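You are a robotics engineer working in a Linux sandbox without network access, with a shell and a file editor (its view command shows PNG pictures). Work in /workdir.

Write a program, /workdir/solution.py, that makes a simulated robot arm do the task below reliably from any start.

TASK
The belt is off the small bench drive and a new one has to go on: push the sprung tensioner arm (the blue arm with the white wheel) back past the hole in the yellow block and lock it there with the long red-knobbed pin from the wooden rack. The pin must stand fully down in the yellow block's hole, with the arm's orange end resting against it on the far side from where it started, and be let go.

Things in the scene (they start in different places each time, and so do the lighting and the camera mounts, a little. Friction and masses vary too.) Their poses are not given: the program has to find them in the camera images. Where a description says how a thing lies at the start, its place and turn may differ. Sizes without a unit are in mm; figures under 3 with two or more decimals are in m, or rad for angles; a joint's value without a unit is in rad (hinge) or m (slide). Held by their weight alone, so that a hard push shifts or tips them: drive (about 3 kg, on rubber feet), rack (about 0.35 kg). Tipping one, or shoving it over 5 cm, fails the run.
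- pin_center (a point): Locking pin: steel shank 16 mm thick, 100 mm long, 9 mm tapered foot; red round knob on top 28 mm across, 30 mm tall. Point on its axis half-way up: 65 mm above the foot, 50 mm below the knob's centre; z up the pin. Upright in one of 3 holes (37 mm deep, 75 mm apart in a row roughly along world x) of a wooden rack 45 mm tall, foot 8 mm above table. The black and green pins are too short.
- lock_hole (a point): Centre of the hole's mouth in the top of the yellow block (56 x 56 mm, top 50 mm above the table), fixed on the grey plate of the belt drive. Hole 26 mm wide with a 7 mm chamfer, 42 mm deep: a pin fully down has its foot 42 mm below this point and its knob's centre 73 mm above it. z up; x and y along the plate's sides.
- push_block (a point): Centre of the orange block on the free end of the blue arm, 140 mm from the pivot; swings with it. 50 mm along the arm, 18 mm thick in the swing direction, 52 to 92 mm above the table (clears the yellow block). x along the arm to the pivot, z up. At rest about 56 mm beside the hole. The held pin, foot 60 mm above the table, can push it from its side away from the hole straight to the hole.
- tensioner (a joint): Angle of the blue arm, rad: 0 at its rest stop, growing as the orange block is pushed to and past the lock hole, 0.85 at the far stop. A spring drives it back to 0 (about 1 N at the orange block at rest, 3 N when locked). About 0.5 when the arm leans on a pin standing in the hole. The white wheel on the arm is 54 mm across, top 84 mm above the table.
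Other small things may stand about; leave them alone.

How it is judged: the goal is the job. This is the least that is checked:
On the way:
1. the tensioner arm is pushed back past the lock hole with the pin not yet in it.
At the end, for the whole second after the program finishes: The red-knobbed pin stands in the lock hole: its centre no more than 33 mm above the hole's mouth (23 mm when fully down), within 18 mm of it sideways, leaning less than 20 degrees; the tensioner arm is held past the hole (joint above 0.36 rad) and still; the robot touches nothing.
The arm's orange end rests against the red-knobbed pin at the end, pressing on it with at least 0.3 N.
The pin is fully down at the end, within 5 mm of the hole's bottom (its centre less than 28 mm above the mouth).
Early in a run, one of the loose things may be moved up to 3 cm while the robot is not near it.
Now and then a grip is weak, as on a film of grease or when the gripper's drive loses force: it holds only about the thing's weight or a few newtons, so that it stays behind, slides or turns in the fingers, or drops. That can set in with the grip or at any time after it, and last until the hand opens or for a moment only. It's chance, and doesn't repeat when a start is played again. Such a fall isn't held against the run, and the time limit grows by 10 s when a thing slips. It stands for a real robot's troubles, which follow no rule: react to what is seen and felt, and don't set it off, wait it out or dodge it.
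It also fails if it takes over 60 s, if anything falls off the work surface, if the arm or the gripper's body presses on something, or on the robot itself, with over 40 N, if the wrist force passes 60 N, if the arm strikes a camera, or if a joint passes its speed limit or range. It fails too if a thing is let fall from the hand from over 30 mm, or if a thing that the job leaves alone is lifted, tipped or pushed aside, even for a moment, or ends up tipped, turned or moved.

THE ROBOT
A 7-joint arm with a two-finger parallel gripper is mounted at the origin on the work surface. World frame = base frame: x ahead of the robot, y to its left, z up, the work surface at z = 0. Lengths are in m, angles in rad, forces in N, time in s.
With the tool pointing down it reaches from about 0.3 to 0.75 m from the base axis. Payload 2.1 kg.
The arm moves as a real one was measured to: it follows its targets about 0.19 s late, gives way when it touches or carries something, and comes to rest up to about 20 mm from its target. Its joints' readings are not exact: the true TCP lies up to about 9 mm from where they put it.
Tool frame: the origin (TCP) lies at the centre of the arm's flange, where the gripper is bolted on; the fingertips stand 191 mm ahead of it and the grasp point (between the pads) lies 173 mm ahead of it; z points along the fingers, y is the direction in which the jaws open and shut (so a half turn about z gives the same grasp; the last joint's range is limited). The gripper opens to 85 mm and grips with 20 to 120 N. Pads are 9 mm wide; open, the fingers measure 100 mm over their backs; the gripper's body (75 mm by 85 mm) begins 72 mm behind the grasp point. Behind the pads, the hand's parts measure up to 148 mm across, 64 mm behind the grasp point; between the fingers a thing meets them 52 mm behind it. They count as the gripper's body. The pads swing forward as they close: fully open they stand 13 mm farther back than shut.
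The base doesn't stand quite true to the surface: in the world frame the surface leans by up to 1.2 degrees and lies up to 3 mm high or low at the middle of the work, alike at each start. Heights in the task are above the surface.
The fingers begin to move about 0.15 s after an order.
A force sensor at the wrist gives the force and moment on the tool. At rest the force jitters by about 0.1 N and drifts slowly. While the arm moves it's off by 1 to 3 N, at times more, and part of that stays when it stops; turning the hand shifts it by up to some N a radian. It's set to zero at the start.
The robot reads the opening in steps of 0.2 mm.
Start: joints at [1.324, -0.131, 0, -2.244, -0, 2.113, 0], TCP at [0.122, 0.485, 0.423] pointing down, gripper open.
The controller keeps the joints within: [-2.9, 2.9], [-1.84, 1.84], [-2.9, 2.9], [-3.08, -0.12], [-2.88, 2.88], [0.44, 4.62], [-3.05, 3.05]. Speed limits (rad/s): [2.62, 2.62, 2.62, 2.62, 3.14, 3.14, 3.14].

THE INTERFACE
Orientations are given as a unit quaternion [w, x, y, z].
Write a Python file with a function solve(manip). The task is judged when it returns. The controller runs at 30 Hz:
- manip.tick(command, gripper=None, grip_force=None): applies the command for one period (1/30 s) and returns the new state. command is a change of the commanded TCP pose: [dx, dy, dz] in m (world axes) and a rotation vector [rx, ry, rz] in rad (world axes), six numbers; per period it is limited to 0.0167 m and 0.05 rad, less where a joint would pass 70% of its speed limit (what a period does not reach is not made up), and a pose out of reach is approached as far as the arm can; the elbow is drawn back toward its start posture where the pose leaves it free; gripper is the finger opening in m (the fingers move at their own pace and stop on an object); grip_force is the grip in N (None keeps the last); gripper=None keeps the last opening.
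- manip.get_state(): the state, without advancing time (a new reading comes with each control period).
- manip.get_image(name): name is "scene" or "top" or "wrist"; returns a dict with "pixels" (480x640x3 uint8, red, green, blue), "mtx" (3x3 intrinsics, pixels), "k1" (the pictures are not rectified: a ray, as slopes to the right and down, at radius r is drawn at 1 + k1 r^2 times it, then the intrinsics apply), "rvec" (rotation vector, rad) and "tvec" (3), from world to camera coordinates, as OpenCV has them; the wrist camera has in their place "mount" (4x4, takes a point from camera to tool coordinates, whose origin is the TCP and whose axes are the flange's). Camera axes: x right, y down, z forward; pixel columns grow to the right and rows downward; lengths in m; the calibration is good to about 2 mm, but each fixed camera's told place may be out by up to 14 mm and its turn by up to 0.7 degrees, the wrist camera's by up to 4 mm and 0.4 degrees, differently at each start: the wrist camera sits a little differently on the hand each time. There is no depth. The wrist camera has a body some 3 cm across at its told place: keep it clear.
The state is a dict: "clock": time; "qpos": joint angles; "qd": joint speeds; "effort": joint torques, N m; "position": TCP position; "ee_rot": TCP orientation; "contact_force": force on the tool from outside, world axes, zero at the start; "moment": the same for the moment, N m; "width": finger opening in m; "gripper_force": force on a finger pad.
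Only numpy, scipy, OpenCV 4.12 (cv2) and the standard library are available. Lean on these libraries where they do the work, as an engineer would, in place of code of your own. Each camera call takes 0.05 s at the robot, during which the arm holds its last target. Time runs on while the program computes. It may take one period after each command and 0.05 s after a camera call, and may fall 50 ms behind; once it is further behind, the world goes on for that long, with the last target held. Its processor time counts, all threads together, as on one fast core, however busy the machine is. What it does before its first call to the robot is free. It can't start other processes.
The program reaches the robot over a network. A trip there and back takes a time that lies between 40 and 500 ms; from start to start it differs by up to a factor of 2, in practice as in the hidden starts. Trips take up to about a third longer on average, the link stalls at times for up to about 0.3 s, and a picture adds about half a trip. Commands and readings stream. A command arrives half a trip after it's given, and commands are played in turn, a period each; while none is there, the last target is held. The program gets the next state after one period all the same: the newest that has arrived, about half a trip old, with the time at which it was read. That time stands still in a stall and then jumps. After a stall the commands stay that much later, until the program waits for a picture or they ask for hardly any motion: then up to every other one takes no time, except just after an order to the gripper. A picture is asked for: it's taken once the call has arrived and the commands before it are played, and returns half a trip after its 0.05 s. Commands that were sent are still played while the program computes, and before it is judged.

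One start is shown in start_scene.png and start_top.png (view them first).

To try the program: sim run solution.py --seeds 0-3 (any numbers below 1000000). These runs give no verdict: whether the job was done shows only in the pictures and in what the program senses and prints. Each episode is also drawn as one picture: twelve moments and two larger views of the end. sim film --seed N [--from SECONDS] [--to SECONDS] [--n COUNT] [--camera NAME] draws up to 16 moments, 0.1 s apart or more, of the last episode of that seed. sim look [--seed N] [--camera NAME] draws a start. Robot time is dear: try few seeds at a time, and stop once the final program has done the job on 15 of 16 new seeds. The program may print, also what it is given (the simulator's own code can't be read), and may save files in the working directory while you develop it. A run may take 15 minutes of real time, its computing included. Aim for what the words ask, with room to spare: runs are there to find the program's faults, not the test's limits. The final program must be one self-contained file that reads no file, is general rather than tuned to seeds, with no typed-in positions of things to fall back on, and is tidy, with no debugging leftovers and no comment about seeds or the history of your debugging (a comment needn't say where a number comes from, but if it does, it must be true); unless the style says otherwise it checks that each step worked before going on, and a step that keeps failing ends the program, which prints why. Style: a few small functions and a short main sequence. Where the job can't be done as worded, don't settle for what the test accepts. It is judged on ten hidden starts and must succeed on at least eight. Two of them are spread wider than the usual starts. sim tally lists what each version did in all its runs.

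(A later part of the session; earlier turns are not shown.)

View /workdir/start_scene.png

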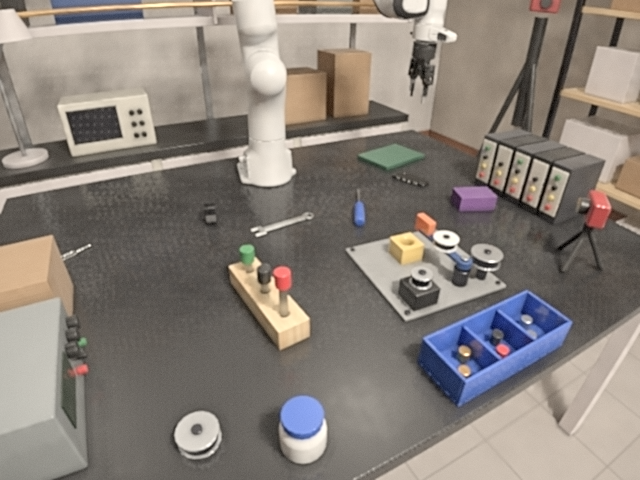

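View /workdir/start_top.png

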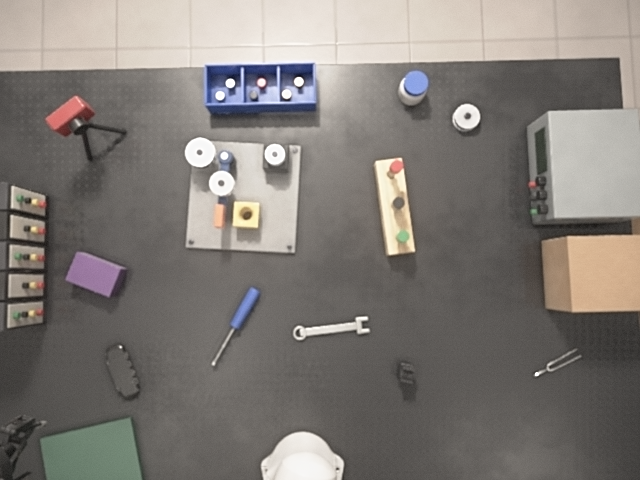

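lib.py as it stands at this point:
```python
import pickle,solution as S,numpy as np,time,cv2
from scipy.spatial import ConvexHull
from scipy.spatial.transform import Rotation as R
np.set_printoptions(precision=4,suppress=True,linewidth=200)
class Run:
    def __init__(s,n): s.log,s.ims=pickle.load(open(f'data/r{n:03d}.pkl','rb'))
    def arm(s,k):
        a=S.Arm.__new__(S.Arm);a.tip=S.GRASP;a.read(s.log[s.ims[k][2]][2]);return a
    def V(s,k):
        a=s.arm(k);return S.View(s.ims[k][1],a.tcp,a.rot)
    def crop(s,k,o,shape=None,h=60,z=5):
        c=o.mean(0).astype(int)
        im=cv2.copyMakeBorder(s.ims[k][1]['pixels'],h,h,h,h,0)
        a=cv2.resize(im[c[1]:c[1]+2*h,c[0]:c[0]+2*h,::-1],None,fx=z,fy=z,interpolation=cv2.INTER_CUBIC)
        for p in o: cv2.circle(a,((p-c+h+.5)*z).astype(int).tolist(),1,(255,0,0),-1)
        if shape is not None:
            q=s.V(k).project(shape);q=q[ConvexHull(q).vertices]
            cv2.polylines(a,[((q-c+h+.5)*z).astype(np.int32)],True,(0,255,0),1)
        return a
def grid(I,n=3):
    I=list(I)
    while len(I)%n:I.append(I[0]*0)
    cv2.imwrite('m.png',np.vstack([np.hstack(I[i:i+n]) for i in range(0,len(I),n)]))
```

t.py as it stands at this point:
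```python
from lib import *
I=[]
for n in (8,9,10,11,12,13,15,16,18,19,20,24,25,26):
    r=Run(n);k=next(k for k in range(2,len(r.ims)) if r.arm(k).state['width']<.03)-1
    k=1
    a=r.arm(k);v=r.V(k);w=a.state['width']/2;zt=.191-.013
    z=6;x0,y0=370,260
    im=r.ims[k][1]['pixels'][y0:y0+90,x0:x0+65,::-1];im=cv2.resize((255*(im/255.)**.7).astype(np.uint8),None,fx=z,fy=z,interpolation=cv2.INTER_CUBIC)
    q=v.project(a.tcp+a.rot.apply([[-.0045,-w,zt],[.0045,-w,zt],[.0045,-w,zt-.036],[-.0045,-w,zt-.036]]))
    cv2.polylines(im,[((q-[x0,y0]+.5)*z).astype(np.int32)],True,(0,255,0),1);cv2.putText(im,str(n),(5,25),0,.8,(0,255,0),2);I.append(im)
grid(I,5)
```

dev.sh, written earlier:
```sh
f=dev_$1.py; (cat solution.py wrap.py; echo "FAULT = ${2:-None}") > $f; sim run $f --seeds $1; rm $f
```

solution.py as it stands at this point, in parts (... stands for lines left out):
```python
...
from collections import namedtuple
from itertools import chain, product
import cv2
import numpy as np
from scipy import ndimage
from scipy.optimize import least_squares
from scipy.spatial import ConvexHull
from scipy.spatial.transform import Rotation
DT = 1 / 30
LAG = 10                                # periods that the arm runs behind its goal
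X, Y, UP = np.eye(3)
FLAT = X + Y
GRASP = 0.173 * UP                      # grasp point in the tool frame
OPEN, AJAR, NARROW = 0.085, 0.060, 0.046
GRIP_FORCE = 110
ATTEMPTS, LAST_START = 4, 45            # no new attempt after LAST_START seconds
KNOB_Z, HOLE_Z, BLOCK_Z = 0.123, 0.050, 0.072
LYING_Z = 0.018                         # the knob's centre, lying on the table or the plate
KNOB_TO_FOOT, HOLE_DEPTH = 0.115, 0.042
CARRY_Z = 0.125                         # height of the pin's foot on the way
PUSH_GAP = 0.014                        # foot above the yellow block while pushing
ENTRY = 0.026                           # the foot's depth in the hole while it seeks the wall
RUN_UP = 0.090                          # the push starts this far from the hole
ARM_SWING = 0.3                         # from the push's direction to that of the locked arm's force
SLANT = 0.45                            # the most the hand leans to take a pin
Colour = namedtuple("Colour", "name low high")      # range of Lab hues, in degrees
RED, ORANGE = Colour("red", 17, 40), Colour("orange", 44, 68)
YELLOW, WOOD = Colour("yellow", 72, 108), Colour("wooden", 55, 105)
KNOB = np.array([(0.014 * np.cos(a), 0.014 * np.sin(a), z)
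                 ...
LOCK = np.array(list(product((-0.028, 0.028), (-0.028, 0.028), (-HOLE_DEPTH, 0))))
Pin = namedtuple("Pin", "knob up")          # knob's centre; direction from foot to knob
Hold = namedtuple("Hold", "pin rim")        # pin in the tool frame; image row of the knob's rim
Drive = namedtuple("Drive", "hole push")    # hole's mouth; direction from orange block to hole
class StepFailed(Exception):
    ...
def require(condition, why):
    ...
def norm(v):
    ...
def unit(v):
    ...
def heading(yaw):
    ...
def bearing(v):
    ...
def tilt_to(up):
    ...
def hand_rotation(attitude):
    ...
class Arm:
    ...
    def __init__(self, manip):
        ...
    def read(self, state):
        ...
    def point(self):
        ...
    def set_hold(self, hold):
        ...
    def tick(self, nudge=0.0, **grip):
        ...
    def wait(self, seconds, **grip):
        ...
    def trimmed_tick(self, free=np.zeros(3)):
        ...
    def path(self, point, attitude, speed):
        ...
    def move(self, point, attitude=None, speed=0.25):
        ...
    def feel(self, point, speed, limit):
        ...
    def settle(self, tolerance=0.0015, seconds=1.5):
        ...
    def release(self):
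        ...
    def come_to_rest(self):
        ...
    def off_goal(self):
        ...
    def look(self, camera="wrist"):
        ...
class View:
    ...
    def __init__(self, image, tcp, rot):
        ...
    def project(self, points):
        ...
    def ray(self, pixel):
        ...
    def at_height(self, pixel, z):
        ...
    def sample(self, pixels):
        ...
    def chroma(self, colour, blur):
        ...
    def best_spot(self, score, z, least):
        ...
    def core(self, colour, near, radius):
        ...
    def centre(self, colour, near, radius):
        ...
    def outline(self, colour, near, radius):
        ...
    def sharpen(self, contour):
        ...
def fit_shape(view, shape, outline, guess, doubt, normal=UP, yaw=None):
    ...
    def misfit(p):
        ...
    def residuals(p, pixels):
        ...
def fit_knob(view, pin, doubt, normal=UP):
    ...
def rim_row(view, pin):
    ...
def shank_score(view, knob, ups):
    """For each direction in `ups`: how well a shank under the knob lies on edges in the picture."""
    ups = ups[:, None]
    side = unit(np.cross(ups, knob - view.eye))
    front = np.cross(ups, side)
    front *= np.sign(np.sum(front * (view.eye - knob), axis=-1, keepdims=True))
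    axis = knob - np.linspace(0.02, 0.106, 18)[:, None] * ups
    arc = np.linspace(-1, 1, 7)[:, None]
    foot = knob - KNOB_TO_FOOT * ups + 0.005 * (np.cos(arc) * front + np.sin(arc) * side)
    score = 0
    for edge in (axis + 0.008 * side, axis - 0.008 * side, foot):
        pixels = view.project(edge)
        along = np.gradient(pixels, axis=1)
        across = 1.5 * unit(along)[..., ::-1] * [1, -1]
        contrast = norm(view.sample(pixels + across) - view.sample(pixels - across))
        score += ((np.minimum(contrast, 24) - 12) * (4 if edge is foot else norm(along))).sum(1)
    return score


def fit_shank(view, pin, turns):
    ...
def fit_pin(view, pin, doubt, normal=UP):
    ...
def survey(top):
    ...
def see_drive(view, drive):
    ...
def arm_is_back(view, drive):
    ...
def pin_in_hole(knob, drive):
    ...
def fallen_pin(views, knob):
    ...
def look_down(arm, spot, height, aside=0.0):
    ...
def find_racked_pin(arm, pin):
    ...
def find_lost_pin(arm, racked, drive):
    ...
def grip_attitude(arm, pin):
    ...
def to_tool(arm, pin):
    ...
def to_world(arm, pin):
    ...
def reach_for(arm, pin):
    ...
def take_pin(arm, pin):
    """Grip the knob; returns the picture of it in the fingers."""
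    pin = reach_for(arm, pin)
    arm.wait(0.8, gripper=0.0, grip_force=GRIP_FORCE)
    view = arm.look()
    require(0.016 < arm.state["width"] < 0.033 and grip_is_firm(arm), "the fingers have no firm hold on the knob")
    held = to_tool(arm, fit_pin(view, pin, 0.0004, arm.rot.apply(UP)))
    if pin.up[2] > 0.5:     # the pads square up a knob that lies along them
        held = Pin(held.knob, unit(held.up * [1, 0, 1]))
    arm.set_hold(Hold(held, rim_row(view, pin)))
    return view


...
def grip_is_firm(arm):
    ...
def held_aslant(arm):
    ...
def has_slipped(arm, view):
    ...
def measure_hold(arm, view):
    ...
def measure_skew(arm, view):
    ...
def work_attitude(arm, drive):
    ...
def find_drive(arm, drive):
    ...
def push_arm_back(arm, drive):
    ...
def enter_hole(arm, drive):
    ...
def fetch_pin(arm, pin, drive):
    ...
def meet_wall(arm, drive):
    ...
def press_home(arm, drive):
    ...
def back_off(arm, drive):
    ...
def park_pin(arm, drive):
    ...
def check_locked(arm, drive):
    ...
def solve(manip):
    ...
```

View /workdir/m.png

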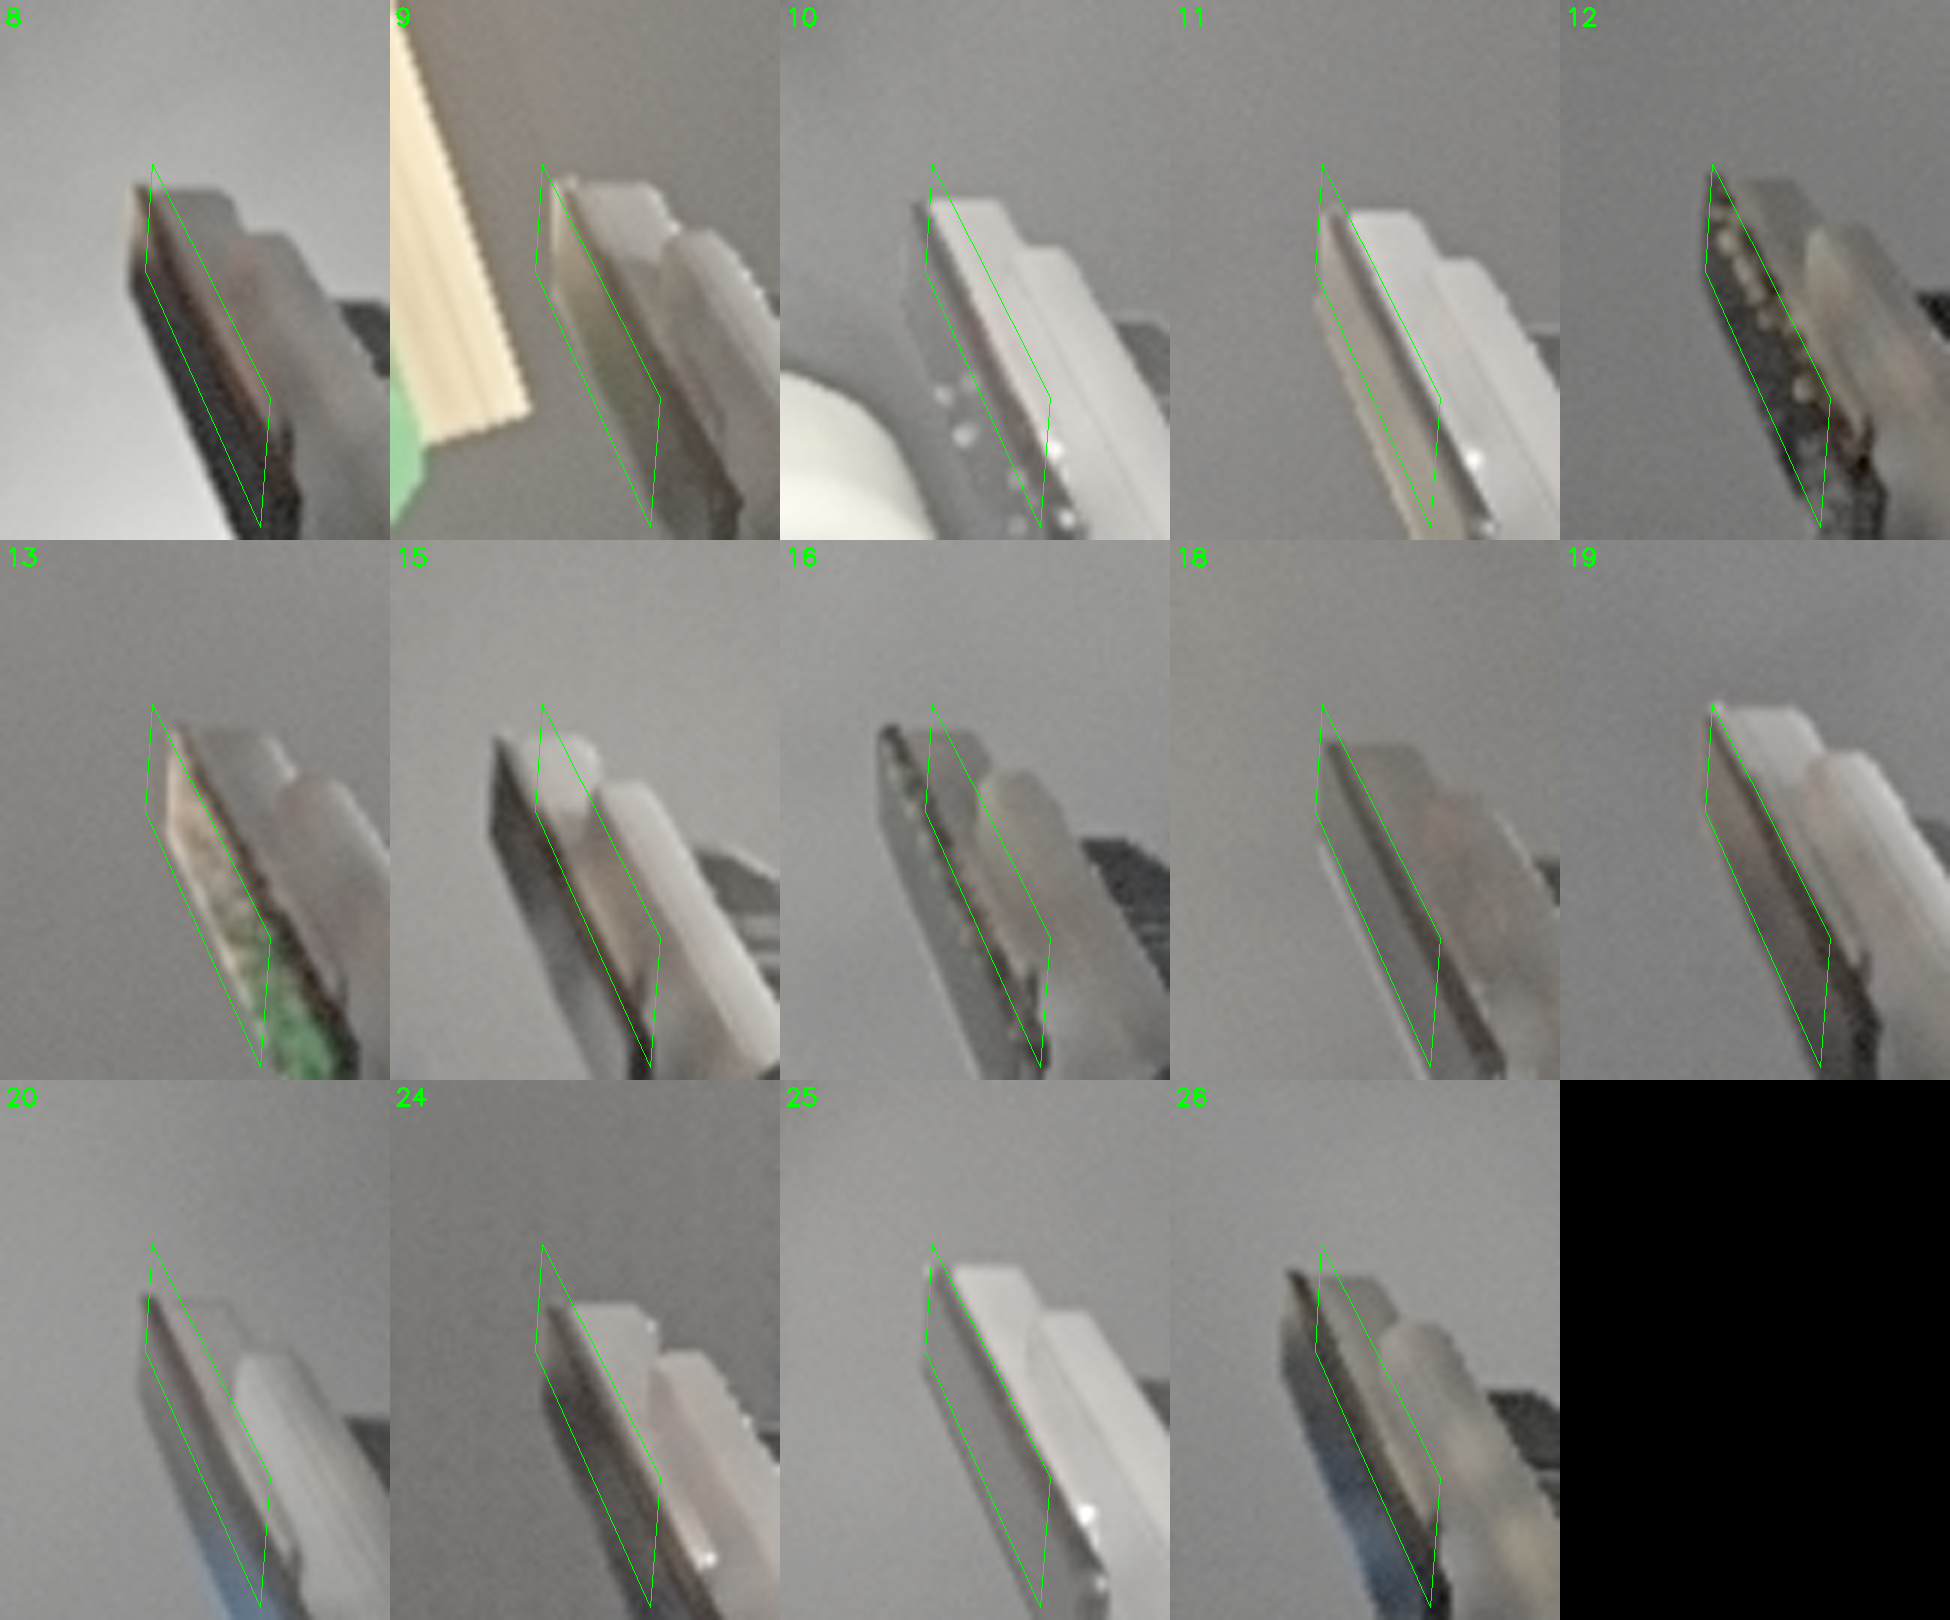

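```bash
cd /workdir; cat > t.py <<'E'
from lib import *
I=[]
def draw(r,k,pin):
    v=r.V(k);im=r.ims[k][1]['pixels'][...,::-1].copy();T=S.tilt_to(pin.up)
    sh=np.array([(rr*np.cos(a),rr*np.sin(a),z) for a in np.arange(32)*np.pi/16 for rr,z in((.008,-.015),(.008,-.106),(.004,-.115))])
    im=cv2.resize(im,None,fx=3,fy=3)
    for x in (S.KNOB,sh):
        q=v.project(T.apply(x)+pin.knob)*3+1;cv2.polylines(im,[q[ConvexHull(q).vertices].astype(np.int32)],True,(0,255,0),1)
    I.append(im[630:1110,790:1060])
for n in (8,9,10,11,12,13,14,16,18,19,23,25,26):
    r=Run(n);ks=[k for k in range(2,len(r.ims)) if .016<r.arm(k).state['width']<.03]
    if n in(12,):continue
    if n==14: ks=ks[1:]
    g=ks[0];a=r.arm(g);p=S.fit_knob(r.V(g-1),S.Pin(a.point,S.UP),.004);h=S.to_tool(a,S.fit_knob(r.V(g),p,.0004,a.rot.apply(S.UP)));h=S.Pin(h.knob,S.unit(h.up*[1,0,1]))
    hi=[k for k in ks[1:4] if r.arm(k).point[2]>.22];k=hi[-1]
    a=r.arm(k);a.goal=a.point;a.attitude=np.zeros(3);a.hold=S.Hold(h,0);S.measure_hold(a,r.V(k))
    print(n,k,(a.hold.pin.knob-h.knob)*1e3,np.degrees(a.hold.pin.up[:2]).round(1),'foot moved',((a.tip-(h.knob-.115*h.up))*1e3).round(1));draw(r,k,S.to_world(a,a.hold.pin))
grid(I,6)
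E
python3 t.py
```

View /workdir/m.png

```text
8 5 [-2.8833 -0.2882 -8.7866] [-0.6  1.4] foot moved [-2.1 -3.2 -8.8]
9 7 [-0.9749  0.0235 -1.5301] [-0.  -0.3] foot moved [-0.6  0.7 -1.5]
10 6 [ 0.1251 -0.4162  0.0739] [0.1 1.1] foot moved [ 0.1 -2.7  0.1]
11 6 [ -5.4342  -0.3237 -10.9885] [-13.4  -1.6] foot moved [ 21.5   2.8 -14.2]
13 6 [-0.6581 -0.0148 -1.0077] [-0.2 -0.3] foot moved [-0.3  0.6 -1. ]
14 10 [-1.5113  0.0362 -3.3883] [-0.8  0.3] foot moved [ 0.  -0.6 -3.4]
16 6 [0.8555 0.1176 1.0184] [0.9 2.7] foot moved [ 0.1 -5.3  0.9]
18 6 [-5.1335  0.0519  1.3723] [-2.5 -0.3] foot moved [0.2 0.7 1.3]
19 6 [-0.6643  0.0737 -1.7747] [-0.1  0.6] foot moved [-0.3 -1.2 -1.8]
23 6 [-0.5518 -0.0602 -0.9912] [-0.4  0.8] foot moved [ 0.2 -1.7 -1. ]
25 7 [-0.756  -0.1593 -0.8541] [-0.   0.2] foot moved [-0.8 -0.5 -0.9]
26 8 [ 0.3331 -0.3472 -1.2982] [-4.6  0.3] foot moved [ 9.9 -1.  -1.7]
```

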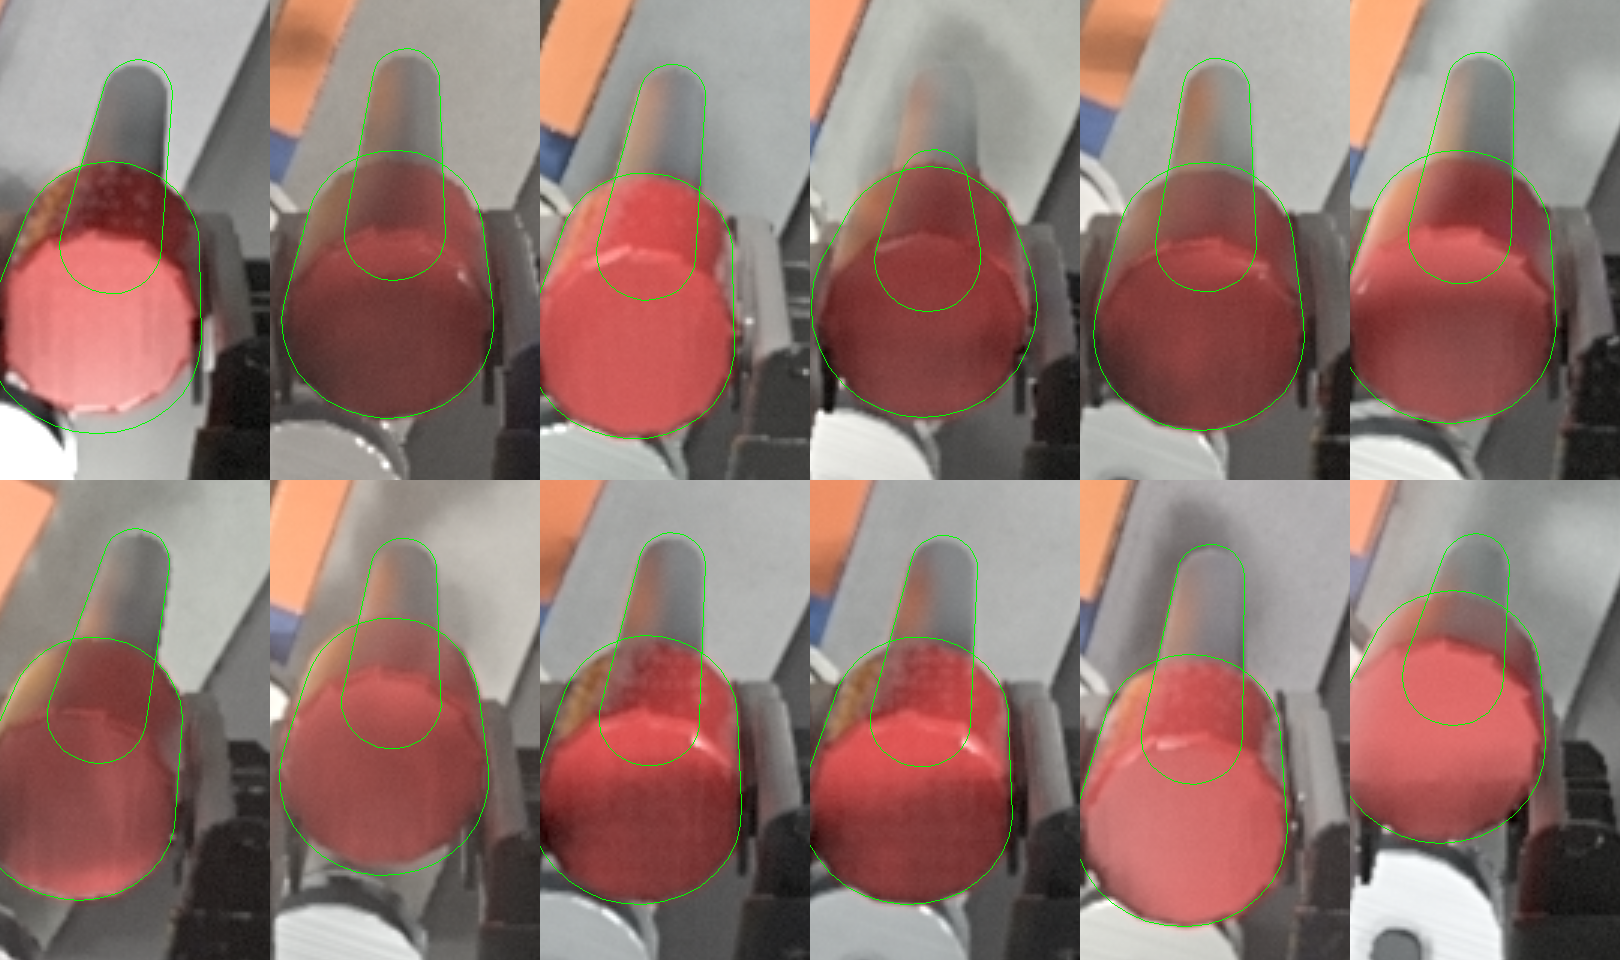

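```bash
cd /workdir; python3 - <<'E'
s=open('solution.py').read()
def rep(a,b):
    global s
    assert a in s,a
    s=s.replace(a,b)
rep("(np.minimum(contrast, 24) - 12)","(np.minimum(contrast, 22) - 7)")
rep("0.016 < arm.state[\"width\"] < 0.033 and grip_is_firm(arm)","0.020 < arm.state[\"width\"] < 0.033 and grip_is_firm(arm)")
rep('''    if pin.up[2] > 0.5:     # the pads square up a knob that lies along them
        held = Pin(held.knob, unit(held.up * [1, 0, 1]))
''','''    if pin.up[2] > 0.5:     # its foot stays in the hole as the knob is drawn in, and the pads square it up
        foot = to_tool(arm, pin).knob - KNOB_TO_FOOT * held.up
        held = Pin(held.knob, unit((held.knob - foot) * [1, 0, 1]))
''')
open('solution.py','w').write(s)
E
python3 t.py; bash dev.sh 19 > o1 & bash dev.sh 14 > o2; wait; cat o1 o2
```

```text
8 5 [-2.8833 -0.2882 -8.7866] [-0.6  1.3] foot moved [-2.1 -2.8 -8.8]
9 7 [-0.9749  0.0235 -1.5301] [-0.  -0.2] foot moved [-0.6  0.3 -1.5]
10 6 [ 0.1251 -0.4162  0.0739] [0.1 1.1] foot moved [ 0.1 -2.7  0.1]
11 6 [ 0.158  -0.1123 -1.081 ] [ 0.2 -0.3] foot moved [-0.2  0.5 -1.1]
13 6 [-0.6581 -0.0148 -1.0077] [-0.2 -0.3] foot moved [-0.3  0.6 -1. ]
14 10 [-1.5113  0.0362 -3.3883] [-0.8  0.5] foot moved [ 0.  -0.9 -3.4]
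16 6 [0.8555 0.1176 1.0184] [0.9 2.7] foot moved [ 0.1 -5.3  0.9]
18 6 [-5.1335  0.0519  1.3723] [-2.5 -0.3] foot moved [0.2 0.7 1.3]
19 6 [-0.6643  0.0737 -1.7747] [0.1 0.8] foot moved [-0.7 -1.5 -1.8]
23 6 [-0.8765  0.0088 -1.2909] [-0.2  0.2] foot moved [-0.5 -0.3 -1.3]
25 7 [-0.756  -0.1593 -0.8541] [-0.   0.2] foot moved [-0.8 -0.5 -0.9]
26 8 [ 0.3331 -0.3472 -1.2982] [-4.4  0.2] foot moved [ 9.5 -0.7 -1.6]
seed 19: ran (30.77 s, 0.17 s of it while the program computed)
  peaks (forces smoothed over 0.04 s; joint_speed as a share of its limit): {'wrist_N': 7.45, 'joint_speed': 0.37}
  printed:
      5.1 find_racked_pin tip [ 0.522  -0.263   0.2155] w 0.0855 Pin(knob=array([ 0.4661, -0.2933,  0.123 ]), up=array([0., 0., 1.])) 
     10.1 take_pin tip [ 0.4684 -0.2922  0.0044] w 0.0252  (array([ 0.0019,  0.003 , -0.0037]), array([ 0.0027,  0.    , -1.    ]), 354.9)
     17.1 find_drive tip [0.4867 0.3503 0.1177] w 0.0252 Drive(hole=array([0.4672, 0.2635, 0.0499]), push=array([-0.1445, -0.9895, -0.    ])) 
     21.2 push_arm_back tip [0.4668 0.2787 0.0642] w 0.0252  
     23.4 enter_hole tip [0.4654 0.2622 0.0307] w 0.0252  
     24.9   felt (0.018, 3) [0.4648 0.2731 0.0235]
     24.9 meet_wall tip [0.4648 0.2731 0.0235] w 0.0252  
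     26.1   felt (0.025, 7) [0.465  0.2729 0.0081]
     27.7 press_home tip [0.4729 0.279  0.1399] w 0.0850  
    FINAL knob offset mm 12.7 dz 3.9
     29.3 check_locked tip [0.5181 0.2612 0.2116] w 0.0850  
    The tensioner is locked.
    saved data/r028.pkl clock 29.275
seed 19 drawn, picture: /workdir/pics/film_31_19.png
1 run
seed 14: ran (48.71 s, 0.11 s of it while the program computed)
  peaks (forces smoothed over 0.04 s; joint_speed as a share of its limit): {'wrist_N': 11.4, 'joint_speed': 0.44}
  printed:
      5.1 find_racked_pin tip [ 0.6163 -0.3163  0.2128] w 0.0855 Pin(knob=array([ 0.5751, -0.3324,  0.123 ]), up=array([0., 0., 1.])) 
     11.0 take_pin tip [ 0.5754 -0.3304  0.0103] w 0.0248  (array([ 0.0012, -0.0002, -0.0048]), array([ 0.0136,  0.    , -0.9999]), 352.9)
     17.5 find_drive tip [0.5167 0.0289 0.1202] w 0.0248 Drive(hole=array([ 0.5583, -0.0471,  0.0503]), push=array([ 0.4742, -0.8804, -0.    ])) 
     21.7 push_arm_back tip [ 0.5537 -0.039   0.0629] w 0.0248  
     24.7 enter_hole tip [ 0.5573 -0.0459  0.0275] w 0.0248  
     26.5 meet_wall tip [ 0.5537 -0.0391  0.0223] w 0.0248  
     28.0   felt (0.025, 7) [ 0.5511 -0.0379  0.011 ]
     29.6 press_home tip [ 0.5273 -0.0195  0.1599] w 0.0850  
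    FINAL knob offset mm 33.5 dz -1.0
    Attempt 1 failed at 31.1 s: the pin leans too far.
     35.5 find_lost_pin tip [ 0.5891 -0.0543  0.2455] w 0.0850 Pin(knob=array([ 0.5273, -0.0345,  0.1168]), up=array([-0.3082,  0.1251,  0.943 ])) 
    Attempt 2 failed at 47.2 s: the fingers have no firm hold on the knob.
    Giving up: no attempts or time left.
    saved data/r029.pkl clock 47.225
seed 14 drawn, picture: /workdir/pics/film_30_14.png
1 run
```

```bash
cd /workdir; cat > t.py <<'E'
from lib import *
for n,t0,t1 in ((29,24.4,29.4),(27,45,50),(28,23.2,27.2)):
    r=Run(n);s0=r.log[0][2];P=np.array(s0['position']);Q=R.from_quat(s0['ee_rot'],scalar_first=True)
    for i,(c,k,s) in enumerate(r.log):
        P=P+c[:3];Q=R.from_rotvec(c[3:])*Q
        a=S.Arm.__new__(S.Arm);a.tip=np.array([0,0,.287]);a.read(s)
        if i%5==0 and t0<s['clock']<t1: print(round(s['clock'],2),((P+Q.apply(a.tip))*1e3).round(1),(a.point*1e3).round(1),a.rot.apply(S.UP)[:2].round(3),s['contact_force'].round(1),s['moment'].round(2),round(s['width'],4),round(s['gripper_force']))
    print()
r=Run(29);print([(k,round(r.log[i[2]][2]['clock'],1)) for k,i in enumerate(r.ims)])
grid([r.ims[k][1]['pixels'][60:420,140:500,::-1] for k in range(len(r.ims)-8,len(r.ims))],4)
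for c,k,s in r.log[-45::3]: print(s['clock'],s['width'],s['gripper_force'],s['contact_force'].round(1))
E
python3 t.py
```

View /workdir/m.png

```text
24.48 [577.3 -50.8  28.6] [556.6 -45.9  32.3] [-0.008  0.004] [-2.5  2.8 -0.7] [ 0.66  0.75 -0.01] 0.0248 108
24.62 [577.6 -51.1  28.6] [557.7 -45.9  26.6] [-0.008  0.004] [-3.   2.2 -0.7] [ 0.7   0.88 -0.02] 0.0248 108
24.8 [577.5 -50.4  26.6] [557.6 -45.9  23. ] [-0.01   0.004] [-2.9  2.6 -0.9] [ 0.69  0.94 -0.01] 0.0248 108
24.97 [577.1 -49.4  26.2] [557.7 -45.9  22.8] [-0.01   0.005] [-3.1  2.5 -0.8] [ 0.73  1.01 -0.01] 0.0248 108
25.14 [575.6 -47.5  25.6] [557.8 -45.7  22.6] [-0.009  0.006] [-3.7  2.2 -0.4] [ 0.65  1.16 -0.01] 0.0248 108
25.31 [573.6 -45.2  25.2] [557.9 -45.5  22.3] [-0.009  0.006] [-3.6  2.2 -0.7] [ 0.57  1.24 -0.  ] 0.0248 109
25.47 [571.4 -43.2  25.1] [558.1 -44.8  21.7] [-0.008  0.006] [-3.5  1.4 -1.2] [ 0.55  1.15 -0.01] 0.0248 109
25.63 [568.6 -41.7  25.8] [558.3 -43.4  20.2] [-0.005  0.006] [-3.8  1.6 -0.8] [ 0.42  1.1  -0.01] 0.0248 109
25.8 [565.9 -40.1  27.3] [557.8 -42.1  18.3] [-0.003  0.006] [-3.4  1.8 -0.8] [0.44 1.   0.  ] 0.0248 109
25.97 [563.4 -39.1  29.1] [557.5 -40.9  16.7] [-0.001  0.006] [-2.9  1.1 -1. ] [0.27 0.96 0.01] 0.0248 109
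26.14 [562.  -38.8  31.1] [556.9 -40.4  15.9] [0.    0.006] [-2.4  1.3 -1.4] [0.3  0.79 0.  ] 0.0248 109
26.3 [561.5 -39.3  32.4] [555.6 -39.4  16.2] [0.002 0.007] [-1.4  1.1 -2.6] [0.14 0.62 0.  ] 0.0248 108
26.48 [561.4 -39.6  32.8] [554.5 -39.2  17.7] [0.005 0.007] [-2.2  1.1 -2.7] [0.31 0.63 0.01] 0.0248 108
26.64 [555.8 -32.7  30.8] [553.7 -39.   19.4] [0.007 0.007] [-1.7  1.6 -2.3] [0.29 0.66 0.01] 0.0248 108
26.8 [552.3 -30.1  28.6] [553.3 -38.9  20.3] [0.008 0.007] [-1.8  1.  -2.6] [0.22 0.6  0.01] 0.0248 108
26.97 [548.9 -27.5  24.6] [553.3 -38.3  20.2] [0.015 0.007] [-1.  -1.8 -1.7] [-0.66  0.19  0.  ] 0.0248 109
27.14 [545.2 -25.1  19.9] [553.1 -38.1  20.1] [0.024 0.006] [ 0.1 -2.3 -0.6] [-0.98 -0.08 -0.02] 0.0248 109
27.31 [541.3 -22.7  15.1] [552.6 -38.1  19.2] [0.032 0.006] [ 1.  -3.4  0.1] [-1.36 -0.22 -0.03] 0.0248 109
27.48 [537.6 -20.3  10.4] [551.3 -38.1  16.2] [0.037 0.005] [ 1.7 -5.2  0.7] [-2.01 -0.49 -0.05] 0.0248 109
27.64 [533.9 -17.8   5.6] [551.3 -38.2  13.2] [0.044 0.004] [ 2.7 -5.   1. ] [-1.9  -0.85 -0.07] 0.0248 109
27.8 [530.  -15.4   1.1] [551.5 -38.   10.6] [0.05  0.004] [ 2.8 -5.5  0.9] [-2.16 -1.19 -0.09] 0.0248 109
27.98 [525.9 -12.9  -1.9] [551.6 -37.9   8.1] [0.057 0.003] [ 4.4 -6.7  1.4] [-2.43 -1.57 -0.12] 0.0248 109
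28.14 [527.1 -14.9  17.7] [551.9 -37.7   7.2] [0.062 0.003] [ 4.4 -7.5  4.8] [-2.61 -1.52 -0.14] 0.0248 109
28.31 [527.1 -14.9  17.7] [552.  -37.6   7.3] [0.066 0.003] [ 5.6 -8.1  4.2] [-2.98 -1.94 -0.17] 0.0248 109
28.48 [527.1 -14.9  17.7] [550.  -36.3   8. ] [0.062 0.004] [ 0.3 -1.7 -0.1] [-0.1   0.05 -0.02] 0.0308 0
28.63 [527.1 -14.9  17.7] [539.8 -24.    8.9] [0.042 0.009] [-0.1  0.2 -0.1] [0.04 0.09 0.01] 0.047 0
28.81 [527.1 -14.9  18.2] [536.8 -18.9  10.7] [0.04 0.01] [-0.1  0.4  0.1] [ 0.02  0.07 -0.  ] 0.0683 0
28.97 [527.1 -14.9  28.8] [536.3 -18.9  10.9] [0.039 0.01 ] [-0.1  0.4 -0.1] [ 0.01  0.06 -0.01] 0.085 0
29.14 [527.1 -14.9  47.2] [536.  -18.8  10.8] [0.039 0.01 ] [ 0.1  0.1 -0.1] [-0.01  0.05 -0.  ] 0.085 0
29.31 [527.1 -14.9  65.6] [534.1 -18.7  15.4] [0.036 0.011] [ 0.3 -0.4 -1. ] [-0.02  0.05 -0.01] 0.085 0

45.17 [526.6 274.7 148.4] [497.8 273.9 101.9] [0.458 0.744] [-0.1  5.2 -2.3] [-0.64  1.06  0.61] 0.0236 104
45.33 [527.2 274.7 148.6] [497.9 274.1  97.5] [0.459 0.744] [-0.2  4.6 -2.6] [-0.64  1.05  0.62] 0.0236 104
45.49 [527.7 274.7 144.9] [498.5 274.3  92.6] [0.46  0.744] [-0.6  4.8 -2.8] [-0.68  1.09  0.64] 0.0236 104
45.67 [527.1 275.9 146.7] [499.7 274.4  89.6] [0.459 0.743] [-0.5  5.  -3.1] [-0.68  1.13  0.67] 0.0236 104
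45.83 [525.8 278.3 147.1] [500.5 274.3  89.1] [0.46  0.742] [-0.4  5.1 -2.8] [-0.72  1.2   0.7 ] 0.0236 104
46.0 [524.3 281.  147.9] [501.1 274.2  88. ] [0.463 0.742] [-0.2  4.8 -3. ] [-0.66  1.12  0.66] 0.0236 105
46.17 [522.6 283.6 148.9] [501.8 274.   87.8] [0.466 0.741] [-1.   4.8 -3.1] [-0.83  1.31  0.74] 0.0236 105
46.33 [520.5 286.2 149.3] [502.9 274.   88.2] [0.47 0.74] [-0.9  4.7 -3.4] [-0.87  1.29  0.67] 0.0236 104
46.5 [517.7 288.6 149.3] [503.4 276.   89. ] [0.472 0.74 ] [-0.9  4.8 -3.1] [-0.88  1.28  0.66] 0.0236 105
46.67 [514.8 290.  149. ] [503.5 278.8  89.9] [0.473 0.741] [-0.5  4.6 -3.8] [-0.89  1.26  0.66] 0.0236 105
46.83 [512.6 290.  148.5] [503.7 281.2  90.7] [0.475 0.742] [ 0.2  4.  -3.7] [-1.12  1.19  0.46] 0.0236 104
47.0 [510.7 289.1 148.2] [504.1 281.7  90.7] [0.479 0.74 ] [ 0.5  3.7 -2.5] [-0.98  1.01  0.36] 0.0236 103
47.17 [508.5 288.2 148.2] [503.5 282.   90.1] [0.481 0.739] [ 0.9  3.4 -2.8] [-1.04  0.98  0.29] 0.0236 103
47.33 [504.3 297.8 147.1] [502.  282.   88.8] [0.481 0.739] [ 1.2  3.4 -2.6] [-0.98  0.83  0.21] 0.0236 103
47.49 [500.8 302.  144.3] [501.4 281.8  88.3] [0.481 0.738] [ 1.8  3.2 -2.8] [-1.04  0.76  0.12] 0.0236 103
47.67 [497.4 306.3 139.7] [500.8 281.8  87.8] [0.483 0.738] [ 2.1  2.2 -3.9] [-1.4   0.79 -0.1 ] 0.0236 102
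47.83 [494.  310.2 134.7] [501.6 283.7  88.1] [0.492 0.733] [ 2.9  0.2 -2.2] [-1.54  0.42 -0.57] 0.0236 101
47.98 [490.1 313.9 129.6] [502.  284.1  87.8] [0.5   0.729] [ 3.5 -0.4 -1.5] [-1.62  0.29 -0.79] 0.0236 101
48.16 [486.  317.5 124.5] [501.7 284.6  86.4] [0.508 0.724] [ 4.2 -1.6 -1.3] [-1.77  0.03 -1.13] 0.0236 100
48.33 [481.7 321.1 119.3] [502.  284.8  85.7] [0.517 0.719] [ 5.3 -2.7 -1.2] [-1.86 -0.19 -1.45] 0.0236 100
48.48 [477.2 324.7 114.6] [502.  284.9  85.1] [0.524 0.715] [ 6.  -3.7 -0.5] [-1.94 -0.42 -1.75] 0.0236 99
48.66 [472.8 328.3 111.5] [502.1 284.9  84. ] [0.531 0.711] [ 7.2 -4.7  0.5] [-2.02 -0.7  -2.09] 0.0236 99
48.83 [471.1 332.  110.2] [502.2 285.   81.2] [0.537 0.707] [ 7.8 -6.3  0.7] [-2.14 -1.01 -2.51] 0.0236 99
49.0 [473.7 329.7 133.2] [502.9 286.2  80.8] [0.541 0.704] [ 8.4 -7.2  4. ] [-1.82 -1.5  -2.74] 0.0236 98
49.17 [473.7 329.7 133.2] [503.4 287.2  80.9] [0.544 0.703] [ 8.9 -8.1  4.4] [-1.92 -1.73 -3.04] 0.0236 98
49.33 [473.7 329.7 133.2] [503.6 287.4  81. ] [0.545 0.702] [ 9.1 -7.2  0.7] [-2.4  -1.16 -2.87] 0.0234 98
49.5 [473.7 329.7 133.2] [491.8 297.9  79.4] [0.519 0.715] [ 0.8  1.7 -2.4] [-0.92  0.75  0.06] 0.0347 0
49.67 [473.7 329.7 134.8] [476.2 314.5  76.3] [0.488 0.733] [ 1.3  1.8 -1.8] [-1.05  0.7  -0.1 ] 0.0515 0
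49.83 [473.7 329.7 148. ] [473.4 316.3  75.2] [0.483 0.735] [ 0.8  2.2 -1.6] [-0.93  0.72  0.08] 0.0744 0

23.23 [468.  261.9  27.7] [463.3 265.   33.4] [0.007 0.004] [-0.   1.8 -0.6] [1.25 0.24 0.01] 0.0252 108
23.39 [468.2 262.2  27.7] [463.8 265.2  28.6] [0.006 0.003] [-0.2  2.7 -0.8] [ 1.26  0.24 -0.01] 0.0252 108
23.57 [468.7 262.1  23.3] [463.8 265.3  27. ] [0.005 0.003] [-0.2  2.3 -1. ] [ 1.27  0.24 -0.  ] 0.0252 108
23.74 [468.8 264.1  21.5] [463.9 265.3  26.8] [0.006 0.003] [ 0.   2.3 -0.4] [ 1.18  0.27 -0.  ] 0.0252 108
23.91 [468.6 267.2  20.7] [464.2 265.5  24.6] [0.005 0.003] [ 0.2  2.  -0.7] [ 1.15  0.22 -0.  ] 0.0252 108
24.07 [468.3 270.4  21.8] [464.4 265.6  21.8] [0.005 0.002] [ 0.4  2.1 -1.2] [ 1.09  0.21 -0.01] 0.0252 108
24.24 [468.3 273.7  23.2] [463.9 266.2  20. ] [0.004 0.002] [ 0.5  1.6 -1. ] [ 0.96  0.1  -0.  ] 0.0252 108
24.41 [468.6 277.1  23.8] [463.2 267.9  19.9] [0.004 0.003] [ 0.6  1.3 -1.8] [ 0.95  0.01 -0.  ] 0.0252 108
24.57 [468.8 280.4  23.9] [462.8 270.6  20.4] [0.005 0.004] [ 0.4  1.7 -2.5] [ 0.92  0.12 -0.  ] 0.0252 108
24.74 [468.7 282.5  23.9] [462.8 273.9  20.7] [0.006 0.005] [ 0.1  1.1 -1.8] [0.89 0.22 0.  ] 0.0252 108
24.91 [469.7 274.5  23.6] [463.  276.1  20.6] [0.007 0.005] [ 0.2 -1.3 -0.5] [0.   0.28 0.01] 0.0252 108
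25.03 [469.8 275.   22.1] [463.1 276.1  20.5] [0.006 0.005] [-0.4 -1.4 -0.2] [-0.12  0.34  0.01] 0.0252 108
25.23 [469.8 275.7  18.8] [463.2 275.8  20.3] [0.006 0.005] [-0.3  0.6 -0.7] [ 0.6   0.37 -0.  ] 0.0252 108
25.41 [469.8 276.3  14.2] [463.2 275.8  20.2] [0.006 0.005] [-0.3  0.8 -0.7] [0.58 0.33 0.01] 0.0252 108
25.57 [470.1 277.1   9.5] [462.8 275.6  19.4] [0.005 0.004] [ 0.2  1.3 -0.8] [ 0.91  0.08 -0.  ] 0.0252 108
25.73 [470.5 277.9   4.7] [462.6 275.5  17.1] [0.003 0.003] [ 0.4  1.4 -0.8] [ 0.94  0.1  -0.  ] 0.0252 108
25.9 [470.8 278.6   0. ] [462.8 275.6  12.3] [0.002 0.002] [ 0.   2.1 -1.3] [ 0.94  0.1  -0.  ] 0.0252 108
26.07 [470.9 279.2  -4.7] [463.1 275.7   7. ] [0.001 0.001] [ 0.   1.7 -1.1] [ 0.87  0.12 -0.01] 0.0252 108
26.24 [470.6 278.    7.8] [463.8 276.1   5.6] [0.001 0.002] [-1.3 -0.9  4.4] [0.04 0.75 0.01] 0.0252 109
26.41 [470.6 278.    7.8] [463.7 276.    5.5] [0.001 0.002] [-1.5 -1.2  6.8] [-0.03  0.79  0.01] 0.0252 109
26.57 [470.6 278.    7.8] [464.  276.2   5.7] [0.002 0.002] [-1.9 -1.2  2.4] [-0.12  0.89  0.02] 0.0252 109
26.73 [470.6 278.    7.8] [464.4 275.6   5.4] [0.001 0.002] [ 0.9 -0.9  0.3] [ 0.05 -0.02  0.01] 0.0397 0
26.9 [470.6 278.    8.4] [465.3 274.7   5.7] [0.002 0.002] [ 0.8 -0.8 -0.1] [ 0.04 -0.02  0.01] 0.0575 0
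27.07 [470.6 278.   19.5] [465.4 274.6   5.7] [0.002 0.002] [ 0.6 -0.9  0.1] [ 0.04 -0.02  0.02] 0.0835 0

[(0, 0.4), (1, 5.1), (2, 6.9), (3, 9.7), (4, 11.0), (5, 15.1), (6, 15.6), (7, 17.1), (8, 17.5), (9, 21.7), (10, 31.1), (11, 33.7), (12, 35.5), (13, 37.4), (14, 40.3), (15, 43.2), (16, 45.9), (17, 47.2)]
45.0333 0.05994700000000001 0.0 [-0.   0.4  0.4]
45.1417 0.05994700000000001 0.0 [0.3 0.4 0. ]
45.2417 0.05994700000000001 0.0 [ 0.1  0.3 -0.5]
45.3167 0.05994700000000001 0.0 [0.1 0.2 0.2]
45.4333 0.05994700000000001 0.0 [ 0.  -0.  -0.1]
45.9417 0.05994700000000001 0.0 [0.3 0.2 0.1]
46.0667 0.05994700000000001 0.0 [0.1 0.1 0. ]
46.1583 0.05994700000000001 0.0 [0.2 0.1 0. ]
46.2667 0.05994700000000001 0.0 [0.3 0.1 0. ]
46.3667 0.04786700000000001 0.0 [ 0.3  0.2 -0.3]
46.45 0.035334000000000004 0.0 [ 0.3  0.1 -0.2]
46.5583 0.019026 0.0 [ 0.3  0.2 -0.4]
46.6667 0.002869 0.0 [ 0.3  0.  -0.1]
46.7583 0.0 0.0 [ 0.1 -0.3 -0.1]
46.8417 0.0 0.0 [ 0.3 -0.1 -0.1]
```

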